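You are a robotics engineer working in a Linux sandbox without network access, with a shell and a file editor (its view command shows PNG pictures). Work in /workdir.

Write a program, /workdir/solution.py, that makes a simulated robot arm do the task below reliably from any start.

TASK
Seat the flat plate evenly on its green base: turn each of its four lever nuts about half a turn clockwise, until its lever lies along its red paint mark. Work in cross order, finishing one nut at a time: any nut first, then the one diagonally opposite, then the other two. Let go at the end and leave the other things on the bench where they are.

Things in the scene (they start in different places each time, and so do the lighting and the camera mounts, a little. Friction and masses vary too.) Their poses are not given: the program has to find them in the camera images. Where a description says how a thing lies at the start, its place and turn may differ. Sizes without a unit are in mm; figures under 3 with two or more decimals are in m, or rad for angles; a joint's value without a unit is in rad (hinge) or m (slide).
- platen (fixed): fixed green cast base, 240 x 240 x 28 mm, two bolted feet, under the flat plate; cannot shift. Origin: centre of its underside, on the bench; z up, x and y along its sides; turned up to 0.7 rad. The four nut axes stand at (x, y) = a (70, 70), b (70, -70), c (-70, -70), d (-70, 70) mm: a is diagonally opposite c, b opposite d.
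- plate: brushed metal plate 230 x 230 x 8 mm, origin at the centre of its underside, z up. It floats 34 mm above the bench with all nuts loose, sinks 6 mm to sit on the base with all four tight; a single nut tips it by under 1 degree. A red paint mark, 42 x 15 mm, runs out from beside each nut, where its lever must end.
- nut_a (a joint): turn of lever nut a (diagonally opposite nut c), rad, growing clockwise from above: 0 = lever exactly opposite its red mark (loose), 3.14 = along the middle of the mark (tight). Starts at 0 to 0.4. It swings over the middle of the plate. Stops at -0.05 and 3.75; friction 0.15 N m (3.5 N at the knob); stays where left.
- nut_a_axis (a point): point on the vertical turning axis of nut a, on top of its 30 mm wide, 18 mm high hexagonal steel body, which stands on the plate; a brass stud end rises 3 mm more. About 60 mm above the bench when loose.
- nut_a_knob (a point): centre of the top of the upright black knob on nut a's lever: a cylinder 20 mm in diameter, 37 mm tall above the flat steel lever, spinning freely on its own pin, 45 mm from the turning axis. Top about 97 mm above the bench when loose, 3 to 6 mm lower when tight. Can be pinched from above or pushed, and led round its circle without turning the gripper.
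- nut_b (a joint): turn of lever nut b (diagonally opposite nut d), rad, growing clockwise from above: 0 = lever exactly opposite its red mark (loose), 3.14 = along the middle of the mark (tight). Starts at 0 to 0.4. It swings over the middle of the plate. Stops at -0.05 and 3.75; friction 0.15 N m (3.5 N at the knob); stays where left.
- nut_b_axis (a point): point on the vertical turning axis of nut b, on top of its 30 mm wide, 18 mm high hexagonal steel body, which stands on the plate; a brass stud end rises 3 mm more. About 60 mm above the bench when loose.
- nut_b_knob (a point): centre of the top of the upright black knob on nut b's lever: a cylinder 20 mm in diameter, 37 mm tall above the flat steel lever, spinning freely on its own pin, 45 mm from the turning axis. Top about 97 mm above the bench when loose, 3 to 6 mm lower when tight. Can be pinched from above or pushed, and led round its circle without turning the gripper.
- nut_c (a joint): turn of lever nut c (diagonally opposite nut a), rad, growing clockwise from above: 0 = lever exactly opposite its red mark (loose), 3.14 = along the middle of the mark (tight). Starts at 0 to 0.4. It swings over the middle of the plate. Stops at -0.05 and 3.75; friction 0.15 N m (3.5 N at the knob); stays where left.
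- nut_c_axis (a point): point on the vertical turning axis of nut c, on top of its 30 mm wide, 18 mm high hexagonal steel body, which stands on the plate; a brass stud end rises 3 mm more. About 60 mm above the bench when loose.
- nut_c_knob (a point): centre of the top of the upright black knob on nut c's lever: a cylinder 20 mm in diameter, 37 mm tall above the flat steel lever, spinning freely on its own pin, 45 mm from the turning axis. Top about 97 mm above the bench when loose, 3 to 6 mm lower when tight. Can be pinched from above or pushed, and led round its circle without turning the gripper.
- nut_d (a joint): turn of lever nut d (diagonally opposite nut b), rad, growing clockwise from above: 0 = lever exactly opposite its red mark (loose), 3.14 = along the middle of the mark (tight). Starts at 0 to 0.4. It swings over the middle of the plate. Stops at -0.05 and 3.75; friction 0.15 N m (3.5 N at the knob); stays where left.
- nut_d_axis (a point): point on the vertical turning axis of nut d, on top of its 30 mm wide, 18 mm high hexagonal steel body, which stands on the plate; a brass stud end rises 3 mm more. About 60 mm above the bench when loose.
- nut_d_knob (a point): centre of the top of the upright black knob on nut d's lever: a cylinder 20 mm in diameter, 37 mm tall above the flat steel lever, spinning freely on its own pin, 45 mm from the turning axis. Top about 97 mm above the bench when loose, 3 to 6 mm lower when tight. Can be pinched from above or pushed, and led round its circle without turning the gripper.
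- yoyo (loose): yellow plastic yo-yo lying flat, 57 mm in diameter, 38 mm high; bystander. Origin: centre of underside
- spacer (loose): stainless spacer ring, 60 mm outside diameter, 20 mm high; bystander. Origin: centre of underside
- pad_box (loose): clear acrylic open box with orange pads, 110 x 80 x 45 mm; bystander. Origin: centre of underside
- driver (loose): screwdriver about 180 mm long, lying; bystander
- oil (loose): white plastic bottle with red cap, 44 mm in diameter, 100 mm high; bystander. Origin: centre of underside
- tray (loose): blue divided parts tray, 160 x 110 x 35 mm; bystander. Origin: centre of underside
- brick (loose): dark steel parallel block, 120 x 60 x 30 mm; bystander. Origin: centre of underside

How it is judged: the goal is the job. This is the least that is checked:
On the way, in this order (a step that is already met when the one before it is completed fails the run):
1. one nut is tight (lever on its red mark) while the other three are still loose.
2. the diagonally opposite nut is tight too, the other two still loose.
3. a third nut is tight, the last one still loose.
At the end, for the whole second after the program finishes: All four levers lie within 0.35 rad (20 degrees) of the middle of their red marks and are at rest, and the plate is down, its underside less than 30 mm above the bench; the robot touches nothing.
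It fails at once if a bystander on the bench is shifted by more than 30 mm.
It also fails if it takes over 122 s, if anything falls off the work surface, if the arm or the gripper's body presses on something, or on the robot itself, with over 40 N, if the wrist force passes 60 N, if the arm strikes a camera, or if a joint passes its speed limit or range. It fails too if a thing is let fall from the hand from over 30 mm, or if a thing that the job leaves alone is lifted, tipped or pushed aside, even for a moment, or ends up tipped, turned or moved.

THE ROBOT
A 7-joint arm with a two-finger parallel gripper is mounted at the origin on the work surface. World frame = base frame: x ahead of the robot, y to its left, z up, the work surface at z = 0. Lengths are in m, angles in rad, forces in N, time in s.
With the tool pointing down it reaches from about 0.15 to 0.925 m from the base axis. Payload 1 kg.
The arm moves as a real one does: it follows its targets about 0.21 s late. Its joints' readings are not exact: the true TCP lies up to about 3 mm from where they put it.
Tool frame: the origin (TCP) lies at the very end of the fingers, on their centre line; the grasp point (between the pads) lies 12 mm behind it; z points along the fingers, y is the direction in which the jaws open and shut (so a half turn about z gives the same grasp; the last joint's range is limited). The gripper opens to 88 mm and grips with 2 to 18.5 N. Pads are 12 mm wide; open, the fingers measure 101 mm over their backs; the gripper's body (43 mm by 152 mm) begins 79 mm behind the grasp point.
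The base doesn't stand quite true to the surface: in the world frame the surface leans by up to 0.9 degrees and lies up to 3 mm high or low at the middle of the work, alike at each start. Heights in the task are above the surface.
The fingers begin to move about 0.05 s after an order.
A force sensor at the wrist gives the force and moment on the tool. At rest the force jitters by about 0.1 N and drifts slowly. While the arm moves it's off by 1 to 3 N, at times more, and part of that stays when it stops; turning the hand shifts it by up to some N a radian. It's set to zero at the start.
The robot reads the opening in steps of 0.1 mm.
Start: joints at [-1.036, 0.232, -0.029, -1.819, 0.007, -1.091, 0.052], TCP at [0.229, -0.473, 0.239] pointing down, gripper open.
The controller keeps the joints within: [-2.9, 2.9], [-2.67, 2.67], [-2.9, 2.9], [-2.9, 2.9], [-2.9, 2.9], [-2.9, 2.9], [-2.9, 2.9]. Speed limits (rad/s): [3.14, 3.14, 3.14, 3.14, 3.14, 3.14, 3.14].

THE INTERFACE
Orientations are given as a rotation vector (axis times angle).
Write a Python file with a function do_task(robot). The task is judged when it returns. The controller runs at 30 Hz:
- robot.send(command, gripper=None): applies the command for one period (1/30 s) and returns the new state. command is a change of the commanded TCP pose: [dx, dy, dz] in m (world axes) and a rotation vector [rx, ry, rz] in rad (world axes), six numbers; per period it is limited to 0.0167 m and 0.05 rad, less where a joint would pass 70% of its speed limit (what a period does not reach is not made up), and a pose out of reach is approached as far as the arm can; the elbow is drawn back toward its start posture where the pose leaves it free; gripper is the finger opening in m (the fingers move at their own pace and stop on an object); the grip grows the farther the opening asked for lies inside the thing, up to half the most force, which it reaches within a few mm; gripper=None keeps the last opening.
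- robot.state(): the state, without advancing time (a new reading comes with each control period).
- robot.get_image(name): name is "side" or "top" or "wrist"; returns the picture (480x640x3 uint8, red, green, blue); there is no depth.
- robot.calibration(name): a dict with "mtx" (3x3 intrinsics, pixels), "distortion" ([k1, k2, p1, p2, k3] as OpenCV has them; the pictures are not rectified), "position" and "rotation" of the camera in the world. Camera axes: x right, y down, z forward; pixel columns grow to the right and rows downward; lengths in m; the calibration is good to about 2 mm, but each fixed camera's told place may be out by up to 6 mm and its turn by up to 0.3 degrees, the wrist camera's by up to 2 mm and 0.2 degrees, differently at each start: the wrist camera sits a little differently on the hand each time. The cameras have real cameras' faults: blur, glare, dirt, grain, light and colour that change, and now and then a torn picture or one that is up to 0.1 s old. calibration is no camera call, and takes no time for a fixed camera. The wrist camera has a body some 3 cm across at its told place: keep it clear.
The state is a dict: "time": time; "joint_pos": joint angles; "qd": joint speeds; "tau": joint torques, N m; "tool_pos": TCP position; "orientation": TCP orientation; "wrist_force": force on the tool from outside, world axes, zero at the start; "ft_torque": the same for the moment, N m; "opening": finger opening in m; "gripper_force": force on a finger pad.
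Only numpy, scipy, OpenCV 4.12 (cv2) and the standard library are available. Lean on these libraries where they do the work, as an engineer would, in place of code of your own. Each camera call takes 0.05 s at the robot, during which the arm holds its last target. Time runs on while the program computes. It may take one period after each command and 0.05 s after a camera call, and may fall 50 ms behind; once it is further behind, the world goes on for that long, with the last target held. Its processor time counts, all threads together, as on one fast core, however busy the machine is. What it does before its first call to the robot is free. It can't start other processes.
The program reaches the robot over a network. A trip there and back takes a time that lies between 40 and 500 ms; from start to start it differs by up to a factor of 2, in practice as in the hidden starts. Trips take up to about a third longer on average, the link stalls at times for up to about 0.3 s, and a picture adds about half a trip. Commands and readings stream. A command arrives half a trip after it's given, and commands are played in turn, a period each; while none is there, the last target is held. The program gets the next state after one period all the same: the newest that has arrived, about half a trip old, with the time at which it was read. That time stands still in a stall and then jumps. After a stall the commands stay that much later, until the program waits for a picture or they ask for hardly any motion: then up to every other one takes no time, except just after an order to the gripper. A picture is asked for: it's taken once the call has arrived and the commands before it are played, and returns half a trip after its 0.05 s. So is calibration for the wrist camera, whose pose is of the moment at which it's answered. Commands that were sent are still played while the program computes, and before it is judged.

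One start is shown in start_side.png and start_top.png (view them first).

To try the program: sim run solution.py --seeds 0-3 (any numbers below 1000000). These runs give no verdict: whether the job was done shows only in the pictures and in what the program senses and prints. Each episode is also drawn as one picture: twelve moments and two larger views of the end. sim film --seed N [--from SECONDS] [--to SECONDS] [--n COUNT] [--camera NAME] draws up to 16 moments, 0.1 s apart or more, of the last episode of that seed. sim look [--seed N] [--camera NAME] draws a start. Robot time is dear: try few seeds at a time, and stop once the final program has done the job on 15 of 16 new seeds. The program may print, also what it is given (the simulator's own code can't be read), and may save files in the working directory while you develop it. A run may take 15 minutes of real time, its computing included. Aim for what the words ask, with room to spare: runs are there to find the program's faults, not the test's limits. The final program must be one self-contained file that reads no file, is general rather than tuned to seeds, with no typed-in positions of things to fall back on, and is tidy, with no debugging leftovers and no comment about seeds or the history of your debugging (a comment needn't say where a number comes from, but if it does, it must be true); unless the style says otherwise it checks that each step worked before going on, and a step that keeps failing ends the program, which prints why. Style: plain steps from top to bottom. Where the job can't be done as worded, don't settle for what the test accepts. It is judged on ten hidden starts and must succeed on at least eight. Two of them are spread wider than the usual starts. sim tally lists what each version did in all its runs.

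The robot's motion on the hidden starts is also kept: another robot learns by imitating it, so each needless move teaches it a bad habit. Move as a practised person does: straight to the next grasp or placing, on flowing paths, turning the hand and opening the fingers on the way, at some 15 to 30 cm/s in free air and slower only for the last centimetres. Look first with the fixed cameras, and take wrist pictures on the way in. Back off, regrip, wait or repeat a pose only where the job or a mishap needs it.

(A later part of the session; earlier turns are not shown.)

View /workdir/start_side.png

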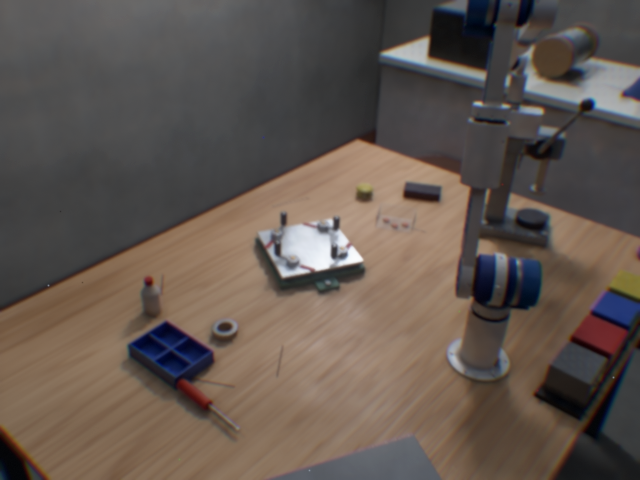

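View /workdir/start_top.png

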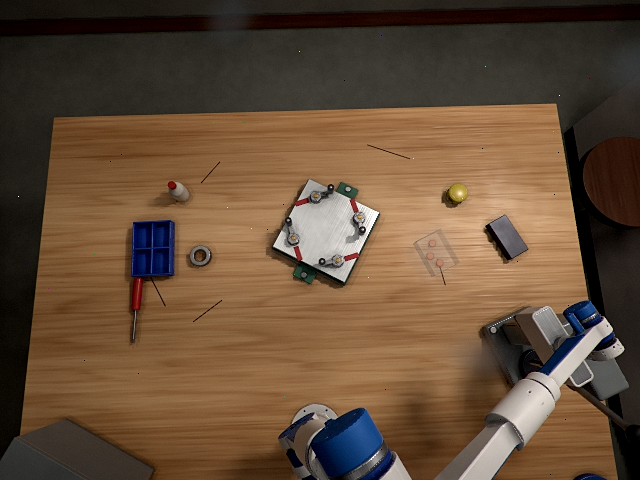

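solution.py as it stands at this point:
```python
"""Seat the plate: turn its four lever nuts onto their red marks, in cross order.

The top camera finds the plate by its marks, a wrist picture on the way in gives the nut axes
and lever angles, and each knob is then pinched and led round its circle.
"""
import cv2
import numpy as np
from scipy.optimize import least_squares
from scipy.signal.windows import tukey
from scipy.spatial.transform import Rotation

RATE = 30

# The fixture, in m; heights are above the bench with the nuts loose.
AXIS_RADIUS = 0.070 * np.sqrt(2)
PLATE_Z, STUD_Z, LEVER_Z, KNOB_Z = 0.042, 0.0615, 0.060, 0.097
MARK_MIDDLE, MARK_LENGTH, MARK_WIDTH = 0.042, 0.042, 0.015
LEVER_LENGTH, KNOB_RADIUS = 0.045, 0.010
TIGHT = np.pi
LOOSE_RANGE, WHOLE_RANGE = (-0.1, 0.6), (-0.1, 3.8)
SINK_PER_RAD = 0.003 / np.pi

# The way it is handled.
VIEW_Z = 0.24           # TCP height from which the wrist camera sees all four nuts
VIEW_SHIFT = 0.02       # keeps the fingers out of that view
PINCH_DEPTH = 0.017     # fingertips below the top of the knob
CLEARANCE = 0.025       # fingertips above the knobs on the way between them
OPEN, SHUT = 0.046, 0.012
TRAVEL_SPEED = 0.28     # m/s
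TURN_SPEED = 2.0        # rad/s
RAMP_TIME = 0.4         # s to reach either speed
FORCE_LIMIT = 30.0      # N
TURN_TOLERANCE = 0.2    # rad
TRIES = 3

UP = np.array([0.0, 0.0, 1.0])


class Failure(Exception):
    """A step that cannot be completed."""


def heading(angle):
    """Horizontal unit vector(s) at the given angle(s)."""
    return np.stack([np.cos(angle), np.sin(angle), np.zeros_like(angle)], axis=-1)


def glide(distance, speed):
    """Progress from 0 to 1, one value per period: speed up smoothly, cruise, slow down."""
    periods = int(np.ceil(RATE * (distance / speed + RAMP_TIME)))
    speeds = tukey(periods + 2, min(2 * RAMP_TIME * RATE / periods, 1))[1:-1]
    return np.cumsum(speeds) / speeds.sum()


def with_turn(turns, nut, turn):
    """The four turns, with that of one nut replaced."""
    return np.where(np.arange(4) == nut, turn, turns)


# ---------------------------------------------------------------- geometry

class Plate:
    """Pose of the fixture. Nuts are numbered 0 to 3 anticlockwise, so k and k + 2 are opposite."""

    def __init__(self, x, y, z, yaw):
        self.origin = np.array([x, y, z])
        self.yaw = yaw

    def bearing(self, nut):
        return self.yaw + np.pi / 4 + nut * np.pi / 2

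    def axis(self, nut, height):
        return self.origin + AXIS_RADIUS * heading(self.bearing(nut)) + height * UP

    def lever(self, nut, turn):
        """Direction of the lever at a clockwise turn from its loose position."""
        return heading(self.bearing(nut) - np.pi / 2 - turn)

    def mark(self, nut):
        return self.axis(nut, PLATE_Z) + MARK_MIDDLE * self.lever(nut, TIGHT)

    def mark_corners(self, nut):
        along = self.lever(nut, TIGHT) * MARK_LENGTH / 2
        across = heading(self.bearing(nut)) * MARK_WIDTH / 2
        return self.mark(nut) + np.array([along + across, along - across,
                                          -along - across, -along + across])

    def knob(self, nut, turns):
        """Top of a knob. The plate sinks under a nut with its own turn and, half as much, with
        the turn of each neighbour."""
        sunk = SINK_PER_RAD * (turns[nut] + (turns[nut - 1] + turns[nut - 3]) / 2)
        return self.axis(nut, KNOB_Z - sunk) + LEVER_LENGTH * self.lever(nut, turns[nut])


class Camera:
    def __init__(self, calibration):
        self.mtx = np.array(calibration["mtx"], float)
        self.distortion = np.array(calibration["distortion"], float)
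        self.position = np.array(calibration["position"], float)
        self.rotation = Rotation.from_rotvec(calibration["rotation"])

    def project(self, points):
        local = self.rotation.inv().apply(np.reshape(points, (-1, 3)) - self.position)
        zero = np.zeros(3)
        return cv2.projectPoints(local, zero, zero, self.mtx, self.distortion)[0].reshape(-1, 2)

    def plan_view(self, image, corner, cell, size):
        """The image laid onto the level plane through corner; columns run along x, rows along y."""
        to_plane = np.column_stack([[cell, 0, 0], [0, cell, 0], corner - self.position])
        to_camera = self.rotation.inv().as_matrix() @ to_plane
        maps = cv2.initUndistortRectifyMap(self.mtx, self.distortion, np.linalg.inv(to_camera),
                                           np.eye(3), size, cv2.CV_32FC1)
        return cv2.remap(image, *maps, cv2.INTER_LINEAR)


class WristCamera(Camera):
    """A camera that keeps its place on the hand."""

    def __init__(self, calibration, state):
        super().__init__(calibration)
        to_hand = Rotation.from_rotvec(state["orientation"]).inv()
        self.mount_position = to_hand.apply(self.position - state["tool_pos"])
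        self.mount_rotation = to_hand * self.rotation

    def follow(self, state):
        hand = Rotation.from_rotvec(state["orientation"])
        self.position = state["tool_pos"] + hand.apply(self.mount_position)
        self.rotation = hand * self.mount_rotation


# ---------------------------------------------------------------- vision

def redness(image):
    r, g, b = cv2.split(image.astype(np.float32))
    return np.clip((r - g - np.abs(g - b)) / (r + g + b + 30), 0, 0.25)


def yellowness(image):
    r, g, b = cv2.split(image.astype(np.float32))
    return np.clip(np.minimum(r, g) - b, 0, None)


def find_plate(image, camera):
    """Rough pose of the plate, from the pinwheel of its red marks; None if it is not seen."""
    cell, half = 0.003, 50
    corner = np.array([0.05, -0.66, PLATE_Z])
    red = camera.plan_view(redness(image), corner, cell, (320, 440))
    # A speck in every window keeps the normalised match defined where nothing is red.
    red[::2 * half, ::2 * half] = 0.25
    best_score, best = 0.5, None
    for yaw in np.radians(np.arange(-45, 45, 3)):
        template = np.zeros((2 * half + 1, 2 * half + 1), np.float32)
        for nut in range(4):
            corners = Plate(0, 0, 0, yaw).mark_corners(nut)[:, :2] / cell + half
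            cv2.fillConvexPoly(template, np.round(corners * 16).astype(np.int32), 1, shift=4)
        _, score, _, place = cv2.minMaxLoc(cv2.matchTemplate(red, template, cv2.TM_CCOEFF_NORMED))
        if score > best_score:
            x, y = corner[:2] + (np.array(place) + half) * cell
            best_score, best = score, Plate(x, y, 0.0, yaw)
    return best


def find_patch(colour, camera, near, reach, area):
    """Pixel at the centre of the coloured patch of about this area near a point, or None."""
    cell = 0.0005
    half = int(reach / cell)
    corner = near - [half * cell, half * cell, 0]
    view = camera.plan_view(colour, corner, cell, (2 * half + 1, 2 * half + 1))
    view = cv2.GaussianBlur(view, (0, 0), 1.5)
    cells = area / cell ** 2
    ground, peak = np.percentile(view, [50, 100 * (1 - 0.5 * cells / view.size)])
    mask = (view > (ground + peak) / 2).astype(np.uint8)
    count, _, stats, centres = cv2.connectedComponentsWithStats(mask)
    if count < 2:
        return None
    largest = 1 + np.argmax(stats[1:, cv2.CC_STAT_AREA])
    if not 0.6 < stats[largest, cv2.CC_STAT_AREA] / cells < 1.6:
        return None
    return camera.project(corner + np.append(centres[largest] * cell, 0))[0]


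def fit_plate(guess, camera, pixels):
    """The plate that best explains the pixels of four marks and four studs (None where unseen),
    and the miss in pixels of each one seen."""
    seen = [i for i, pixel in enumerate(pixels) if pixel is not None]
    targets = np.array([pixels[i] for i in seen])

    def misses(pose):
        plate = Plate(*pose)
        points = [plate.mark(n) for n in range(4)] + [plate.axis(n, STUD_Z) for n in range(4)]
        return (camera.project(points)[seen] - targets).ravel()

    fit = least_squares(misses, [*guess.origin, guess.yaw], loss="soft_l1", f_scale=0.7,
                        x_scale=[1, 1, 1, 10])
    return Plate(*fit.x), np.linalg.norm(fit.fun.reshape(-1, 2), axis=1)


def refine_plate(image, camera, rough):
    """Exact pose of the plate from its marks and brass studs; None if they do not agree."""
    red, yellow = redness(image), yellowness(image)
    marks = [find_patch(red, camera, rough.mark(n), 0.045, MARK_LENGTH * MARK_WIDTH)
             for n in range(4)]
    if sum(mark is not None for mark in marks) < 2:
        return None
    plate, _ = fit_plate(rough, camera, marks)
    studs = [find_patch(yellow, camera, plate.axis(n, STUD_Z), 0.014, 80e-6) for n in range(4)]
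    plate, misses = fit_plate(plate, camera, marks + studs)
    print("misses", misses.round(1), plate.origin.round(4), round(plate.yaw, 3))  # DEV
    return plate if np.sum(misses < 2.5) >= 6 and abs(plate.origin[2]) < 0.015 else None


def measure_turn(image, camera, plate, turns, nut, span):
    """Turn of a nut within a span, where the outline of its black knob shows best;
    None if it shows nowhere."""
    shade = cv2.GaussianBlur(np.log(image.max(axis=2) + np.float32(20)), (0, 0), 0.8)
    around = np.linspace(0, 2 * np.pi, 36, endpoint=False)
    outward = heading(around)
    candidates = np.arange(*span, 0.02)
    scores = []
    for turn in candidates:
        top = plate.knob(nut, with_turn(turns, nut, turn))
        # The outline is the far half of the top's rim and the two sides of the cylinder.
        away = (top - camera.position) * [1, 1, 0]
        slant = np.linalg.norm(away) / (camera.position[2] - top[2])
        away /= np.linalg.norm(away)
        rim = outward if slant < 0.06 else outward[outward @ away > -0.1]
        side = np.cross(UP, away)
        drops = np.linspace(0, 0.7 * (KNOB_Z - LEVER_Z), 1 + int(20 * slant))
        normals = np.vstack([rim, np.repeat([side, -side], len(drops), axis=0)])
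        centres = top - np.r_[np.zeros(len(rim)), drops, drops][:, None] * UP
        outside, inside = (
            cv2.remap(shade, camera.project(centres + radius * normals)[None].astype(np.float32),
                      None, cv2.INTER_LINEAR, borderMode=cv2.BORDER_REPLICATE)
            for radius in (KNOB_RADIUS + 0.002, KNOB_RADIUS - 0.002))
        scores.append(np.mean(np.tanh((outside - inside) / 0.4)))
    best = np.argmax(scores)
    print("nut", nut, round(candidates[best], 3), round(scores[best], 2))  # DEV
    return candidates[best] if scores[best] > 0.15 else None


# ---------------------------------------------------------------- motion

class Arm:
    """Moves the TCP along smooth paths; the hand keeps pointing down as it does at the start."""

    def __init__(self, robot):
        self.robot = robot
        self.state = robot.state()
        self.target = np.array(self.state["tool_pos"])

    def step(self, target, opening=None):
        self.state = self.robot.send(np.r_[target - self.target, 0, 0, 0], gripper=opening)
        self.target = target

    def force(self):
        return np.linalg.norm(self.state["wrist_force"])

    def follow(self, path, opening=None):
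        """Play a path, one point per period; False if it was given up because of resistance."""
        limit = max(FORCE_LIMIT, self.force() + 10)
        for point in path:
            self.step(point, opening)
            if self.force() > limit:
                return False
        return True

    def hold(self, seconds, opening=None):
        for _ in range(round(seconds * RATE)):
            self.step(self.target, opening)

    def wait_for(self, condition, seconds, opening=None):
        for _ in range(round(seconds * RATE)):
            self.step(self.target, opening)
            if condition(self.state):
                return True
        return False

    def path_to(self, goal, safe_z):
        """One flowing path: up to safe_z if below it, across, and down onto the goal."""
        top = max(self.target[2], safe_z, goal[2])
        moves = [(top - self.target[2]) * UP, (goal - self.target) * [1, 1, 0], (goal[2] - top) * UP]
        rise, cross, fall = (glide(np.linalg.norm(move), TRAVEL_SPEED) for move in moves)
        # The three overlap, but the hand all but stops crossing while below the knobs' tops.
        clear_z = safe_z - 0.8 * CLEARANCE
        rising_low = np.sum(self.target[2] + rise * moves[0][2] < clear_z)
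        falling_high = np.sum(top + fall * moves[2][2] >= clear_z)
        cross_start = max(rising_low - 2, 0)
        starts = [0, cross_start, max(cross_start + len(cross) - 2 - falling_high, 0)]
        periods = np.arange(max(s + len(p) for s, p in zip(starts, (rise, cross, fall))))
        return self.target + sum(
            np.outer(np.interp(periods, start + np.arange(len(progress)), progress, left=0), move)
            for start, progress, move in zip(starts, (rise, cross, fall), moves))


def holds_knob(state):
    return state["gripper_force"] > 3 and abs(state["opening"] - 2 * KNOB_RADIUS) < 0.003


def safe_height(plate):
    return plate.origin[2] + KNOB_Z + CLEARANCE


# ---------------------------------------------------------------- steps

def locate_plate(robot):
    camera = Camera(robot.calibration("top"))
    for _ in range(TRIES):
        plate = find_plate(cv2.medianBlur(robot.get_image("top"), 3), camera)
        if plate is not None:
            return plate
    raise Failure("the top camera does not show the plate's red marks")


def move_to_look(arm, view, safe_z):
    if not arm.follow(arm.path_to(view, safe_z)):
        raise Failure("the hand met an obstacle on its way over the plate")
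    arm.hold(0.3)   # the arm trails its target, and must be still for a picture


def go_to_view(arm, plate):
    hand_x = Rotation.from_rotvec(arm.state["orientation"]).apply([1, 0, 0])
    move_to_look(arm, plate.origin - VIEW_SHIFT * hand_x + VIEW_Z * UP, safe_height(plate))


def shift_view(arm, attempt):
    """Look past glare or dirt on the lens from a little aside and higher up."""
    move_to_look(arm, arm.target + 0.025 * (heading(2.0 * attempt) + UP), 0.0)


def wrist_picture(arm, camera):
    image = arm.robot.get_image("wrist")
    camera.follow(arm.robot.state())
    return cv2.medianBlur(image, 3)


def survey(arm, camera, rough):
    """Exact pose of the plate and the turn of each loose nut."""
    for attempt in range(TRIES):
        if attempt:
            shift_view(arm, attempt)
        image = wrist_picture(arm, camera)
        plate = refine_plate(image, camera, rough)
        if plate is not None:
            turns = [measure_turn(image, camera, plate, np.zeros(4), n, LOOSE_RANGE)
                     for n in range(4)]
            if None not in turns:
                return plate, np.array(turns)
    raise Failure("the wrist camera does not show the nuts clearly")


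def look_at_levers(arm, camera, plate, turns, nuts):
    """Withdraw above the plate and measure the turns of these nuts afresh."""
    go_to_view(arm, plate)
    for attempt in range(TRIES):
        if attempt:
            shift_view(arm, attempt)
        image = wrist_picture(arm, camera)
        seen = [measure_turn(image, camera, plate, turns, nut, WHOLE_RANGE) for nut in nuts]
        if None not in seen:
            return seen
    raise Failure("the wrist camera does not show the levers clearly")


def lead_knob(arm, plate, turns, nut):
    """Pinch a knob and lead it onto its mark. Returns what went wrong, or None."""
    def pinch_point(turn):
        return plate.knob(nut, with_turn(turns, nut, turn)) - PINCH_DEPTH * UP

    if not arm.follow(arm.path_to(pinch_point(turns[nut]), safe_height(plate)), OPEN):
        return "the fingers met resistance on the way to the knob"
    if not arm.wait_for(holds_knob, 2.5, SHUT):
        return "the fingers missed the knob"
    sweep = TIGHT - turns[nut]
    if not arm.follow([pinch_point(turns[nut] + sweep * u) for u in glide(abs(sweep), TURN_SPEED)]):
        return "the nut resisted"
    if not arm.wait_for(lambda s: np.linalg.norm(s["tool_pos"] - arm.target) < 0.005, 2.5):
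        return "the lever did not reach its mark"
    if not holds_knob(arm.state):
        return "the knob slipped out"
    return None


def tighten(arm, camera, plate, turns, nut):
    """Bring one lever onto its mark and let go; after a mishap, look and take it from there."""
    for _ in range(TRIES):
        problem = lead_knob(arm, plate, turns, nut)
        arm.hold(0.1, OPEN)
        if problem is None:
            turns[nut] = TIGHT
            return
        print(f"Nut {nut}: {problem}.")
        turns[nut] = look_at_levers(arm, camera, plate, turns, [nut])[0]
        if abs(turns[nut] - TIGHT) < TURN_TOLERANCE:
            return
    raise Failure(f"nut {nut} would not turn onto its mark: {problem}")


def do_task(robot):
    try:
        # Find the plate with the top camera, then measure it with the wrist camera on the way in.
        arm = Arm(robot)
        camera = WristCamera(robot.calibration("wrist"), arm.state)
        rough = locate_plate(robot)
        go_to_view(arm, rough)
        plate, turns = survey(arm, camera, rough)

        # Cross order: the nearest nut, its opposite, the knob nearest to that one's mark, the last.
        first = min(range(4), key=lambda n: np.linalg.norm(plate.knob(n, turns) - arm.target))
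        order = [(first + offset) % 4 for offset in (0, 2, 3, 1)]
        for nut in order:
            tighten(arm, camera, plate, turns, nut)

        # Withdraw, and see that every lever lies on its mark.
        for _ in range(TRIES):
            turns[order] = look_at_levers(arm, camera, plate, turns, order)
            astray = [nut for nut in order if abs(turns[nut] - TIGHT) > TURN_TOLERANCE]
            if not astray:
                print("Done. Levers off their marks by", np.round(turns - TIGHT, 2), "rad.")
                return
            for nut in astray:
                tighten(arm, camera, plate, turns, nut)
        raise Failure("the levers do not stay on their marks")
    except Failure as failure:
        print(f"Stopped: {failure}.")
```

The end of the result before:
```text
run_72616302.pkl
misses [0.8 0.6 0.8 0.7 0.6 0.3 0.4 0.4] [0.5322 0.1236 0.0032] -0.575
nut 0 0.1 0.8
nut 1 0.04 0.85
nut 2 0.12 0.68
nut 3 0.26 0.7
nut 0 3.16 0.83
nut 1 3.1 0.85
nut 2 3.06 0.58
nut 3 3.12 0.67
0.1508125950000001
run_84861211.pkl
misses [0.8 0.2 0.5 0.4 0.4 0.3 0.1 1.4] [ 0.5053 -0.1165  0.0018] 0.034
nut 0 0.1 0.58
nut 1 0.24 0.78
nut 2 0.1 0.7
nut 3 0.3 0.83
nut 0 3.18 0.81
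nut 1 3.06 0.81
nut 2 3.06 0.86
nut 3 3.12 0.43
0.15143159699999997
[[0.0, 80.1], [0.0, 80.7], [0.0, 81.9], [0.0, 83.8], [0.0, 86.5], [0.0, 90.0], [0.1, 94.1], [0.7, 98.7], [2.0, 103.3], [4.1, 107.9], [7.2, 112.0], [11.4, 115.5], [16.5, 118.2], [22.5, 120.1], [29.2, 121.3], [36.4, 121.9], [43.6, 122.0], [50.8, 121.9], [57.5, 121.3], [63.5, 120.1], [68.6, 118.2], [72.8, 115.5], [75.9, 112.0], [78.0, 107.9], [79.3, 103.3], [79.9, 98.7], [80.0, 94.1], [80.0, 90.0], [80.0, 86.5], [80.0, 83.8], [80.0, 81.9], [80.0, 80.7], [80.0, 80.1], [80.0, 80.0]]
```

```bash
cd /workdir; python3 - <<'E'
s=open('solution.py').read()
i=s.index("def move_to_look"); j=s.index("def go_to_view")
s=s[:i]+'''def move_to_look(arm, view, safe_z):
    """Go to a viewpoint; once clear of the knobs, open the fingers wide, out of the picture."""
    path = arm.path_to(view, safe_z)
    low = path[:, 2] < safe_z
    if not (arm.follow(path[low]) and arm.follow(path[~low], WIDE)):
        raise Failure("the hand met an obstacle on its way over the plate")
    arm.hold(0.3)   # the arm trails its target, and must be still for a picture


'''+s[j:]
s=s.replace("OPEN, SHUT = 0.046, 0.012","WIDE, OPEN, SHUT = 0.088, 0.046, 0.012")
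s=s.replace('''print("nut", nut, round(candidates[best], 3), round(scores[best], 2))  # DEV''','''print("nut", nut, round(candidates[best], 3), round(scores[best], 2), np.round(np.max(np.array(scores)[abs(candidates-candidates[best])>.3],initial=-1),2))  # DEV''')
open('solution.py','w').write(s)
E
cat >> dev/wrap.py <<'E'
        seg=[];cur=None
        for p,g,st in r.log:
            if st["gripper_force"]>3:
                if cur is None: cur=[]; seg.append(cur)
                cur.append([np.linalg.norm(st["wrist_force"][:2]),abs(st["wrist_force"][2]),st["opening"]*1e3])
            else: cur=None
        print("Fxy,Fz,minopen",[(np.max(c,0)[:2].round(0).tolist(),round(float(np.min(c,0)[2]),1)) for c in seg],"free",round(max(np.linalg.norm(st["wrist_force"]) for p,g,st in r.log if st["opening"]>.03),1))
E
cat solution.py dev/wrap.py > dev/s.py; sim run dev/s.py --seeds 22-25
```

```text
seed 22: ran (26.42 s, 0.34 s of it while the program computed)
  peaks (forces smoothed over 0.04 s; joint_speed as a share of its limit): {'wrist_N': 21.36, 'joint_speed': 0.19}
  printed:
    misses [0.5 0.5 0.6 0.1 0.3 0.4 0.4 0.5] [ 5.529e-01 -6.770e-02  5.000e-04] -0.667
    nut 0 0.4 0.8 0.13
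    nut 1 0.3 0.88 0.24
    nut 2 0.34 0.68 0.12
    nut 3 0.06 0.75 0.09
    nut 2 3.08 0.63 0.41
    nut 0 3.12 0.74 0.24
    nut 1 3.08 0.77 0.35
    nut 3 3.04 0.55 0.1
    Done. Levers off their marks by [-0.02 -0.06 -0.06 -0.1 ] rad.
    run_71573709
    Fxy,Fz,minopen [([8.0, 6.0], 19.7), ([12.0, 20.0], 19.7), ([5.0, 6.0], 19.7), ([7.0, 13.0], 19.7)] free 1.8
seed 23: ran (26.46 s, 0.35 s of it while the program computed)
  peaks (forces smoothed over 0.04 s; joint_speed as a share of its limit): {'wrist_N': 19.18, 'joint_speed': 0.22}
  printed:
    misses [0.4 1.1 0.3 0.5 0.4 0.2 0.7 0.1] [ 0.5616 -0.0097  0.0028] -0.544
    nut 0 0.22 0.76 0.16
    nut 1 0.28 0.75 0.5
    nut 2 0.18 0.54 0.04
    nut 3 0.3 0.87 0.05
    nut 2 3.08 0.7 0.21
    nut 0 3.12 0.75 0.14
    nut 1 3.06 0.56 0.25
    nut 3 3.04 0.74 0.05
    Done. Levers off their marks by [-0.02 -0.08 -0.06 -0.1 ] rad.
    run_64387432
    Fxy,Fz,minopen [([7.0, 6.0], 19.7), ([9.0, 17.0], 19.7), ([5.0, 6.0], 19.7), ([7.0, 12.0], 19.7)] free 1.5
seed 24: ran (32.58 s, 0.49 s of it while the program computed)
  peaks (forces smoothed over 0.04 s; joint_speed as a share of its limit): {'wrist_N': 22.22, 'joint_speed': 0.2}
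  printed:
    misses [3.6 0.4 0.4 1.3 2.1 0.5 0.6 0.2] [5.648e-01 5.960e-02 5.000e-04] 0.55
    nut 0 0.12 0.3 0.16
    nut 1 0.32 0.64 0.01
    nut 2 0.14 0.58 0.07
    nut 3 0.28 0.81 0.21
    nut 1 3.02 0.75 0.29
    nut 3 3.18 0.47 0.22
    nut 0 3.14 0.42 0.37
    nut 2 2.94 0.77 0.26
    nut 1 3.02 0.76 0.28
    nut 3 3.18 0.47 0.23
    nut 0 3.1 0.38 0.28
    nut 2 2.96 0.78 0.26
    Done. Levers off their marks by [-0.04 -0.12 -0.18  0.04] rad.
    run_53956260
    Fxy,Fz,minopen [([7.0, 6.0], 19.7), ([12.0, 14.0], 19.7), ([11.0, 20.0], 19.8), ([6.0, 10.0], 19.7), ([5.0, 7.0], 19.7)] free 2.1
seed 25: ran (27.08 s, 0.33 s of it while the program computed)
  peaks (forces smoothed over 0.04 s; joint_speed as a share of its limit): {'wrist_N': 24.43, 'joint_speed': 0.2}
  printed:
    misses [1.5 0.3 0.4 0.  0.1 0.3 0.6 0.6] [ 0.5129 -0.0155  0.0019] 0.164
    nut 0 0.12 0.85 0.41
    nut 1 0.06 0.69 0.27
    nut 2 0.1 0.52 0.1
    nut 3 0.14 0.89 0.32
    nut 1 3.04 0.7 0.29
    nut 3 3.08 0.71 0.12
    nut 0 3.2 0.68 0.32
    nut 2 2.96 0.75 0.25
    Done. Levers off their marks by [ 0.06 -0.1  -0.18 -0.06] rad.
    run_69448051
    Fxy,Fz,minopen [([7.0, 5.0], 19.7), ([8.0, 12.0], 19.5), ([11.0, 22.0], 19.7), ([6.0, 11.0], 19.7)] free 2.1
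seed 22 drawn, picture: /workdir/pics/film_10_22.png
seed 23 drawn, picture: /workdir/pics/film_10_23.png
seed 24 drawn, picture: /workdir/pics/film_10_24.png
seed 25 drawn, picture: /workdir/pics/film_10_25.png
4 run
```

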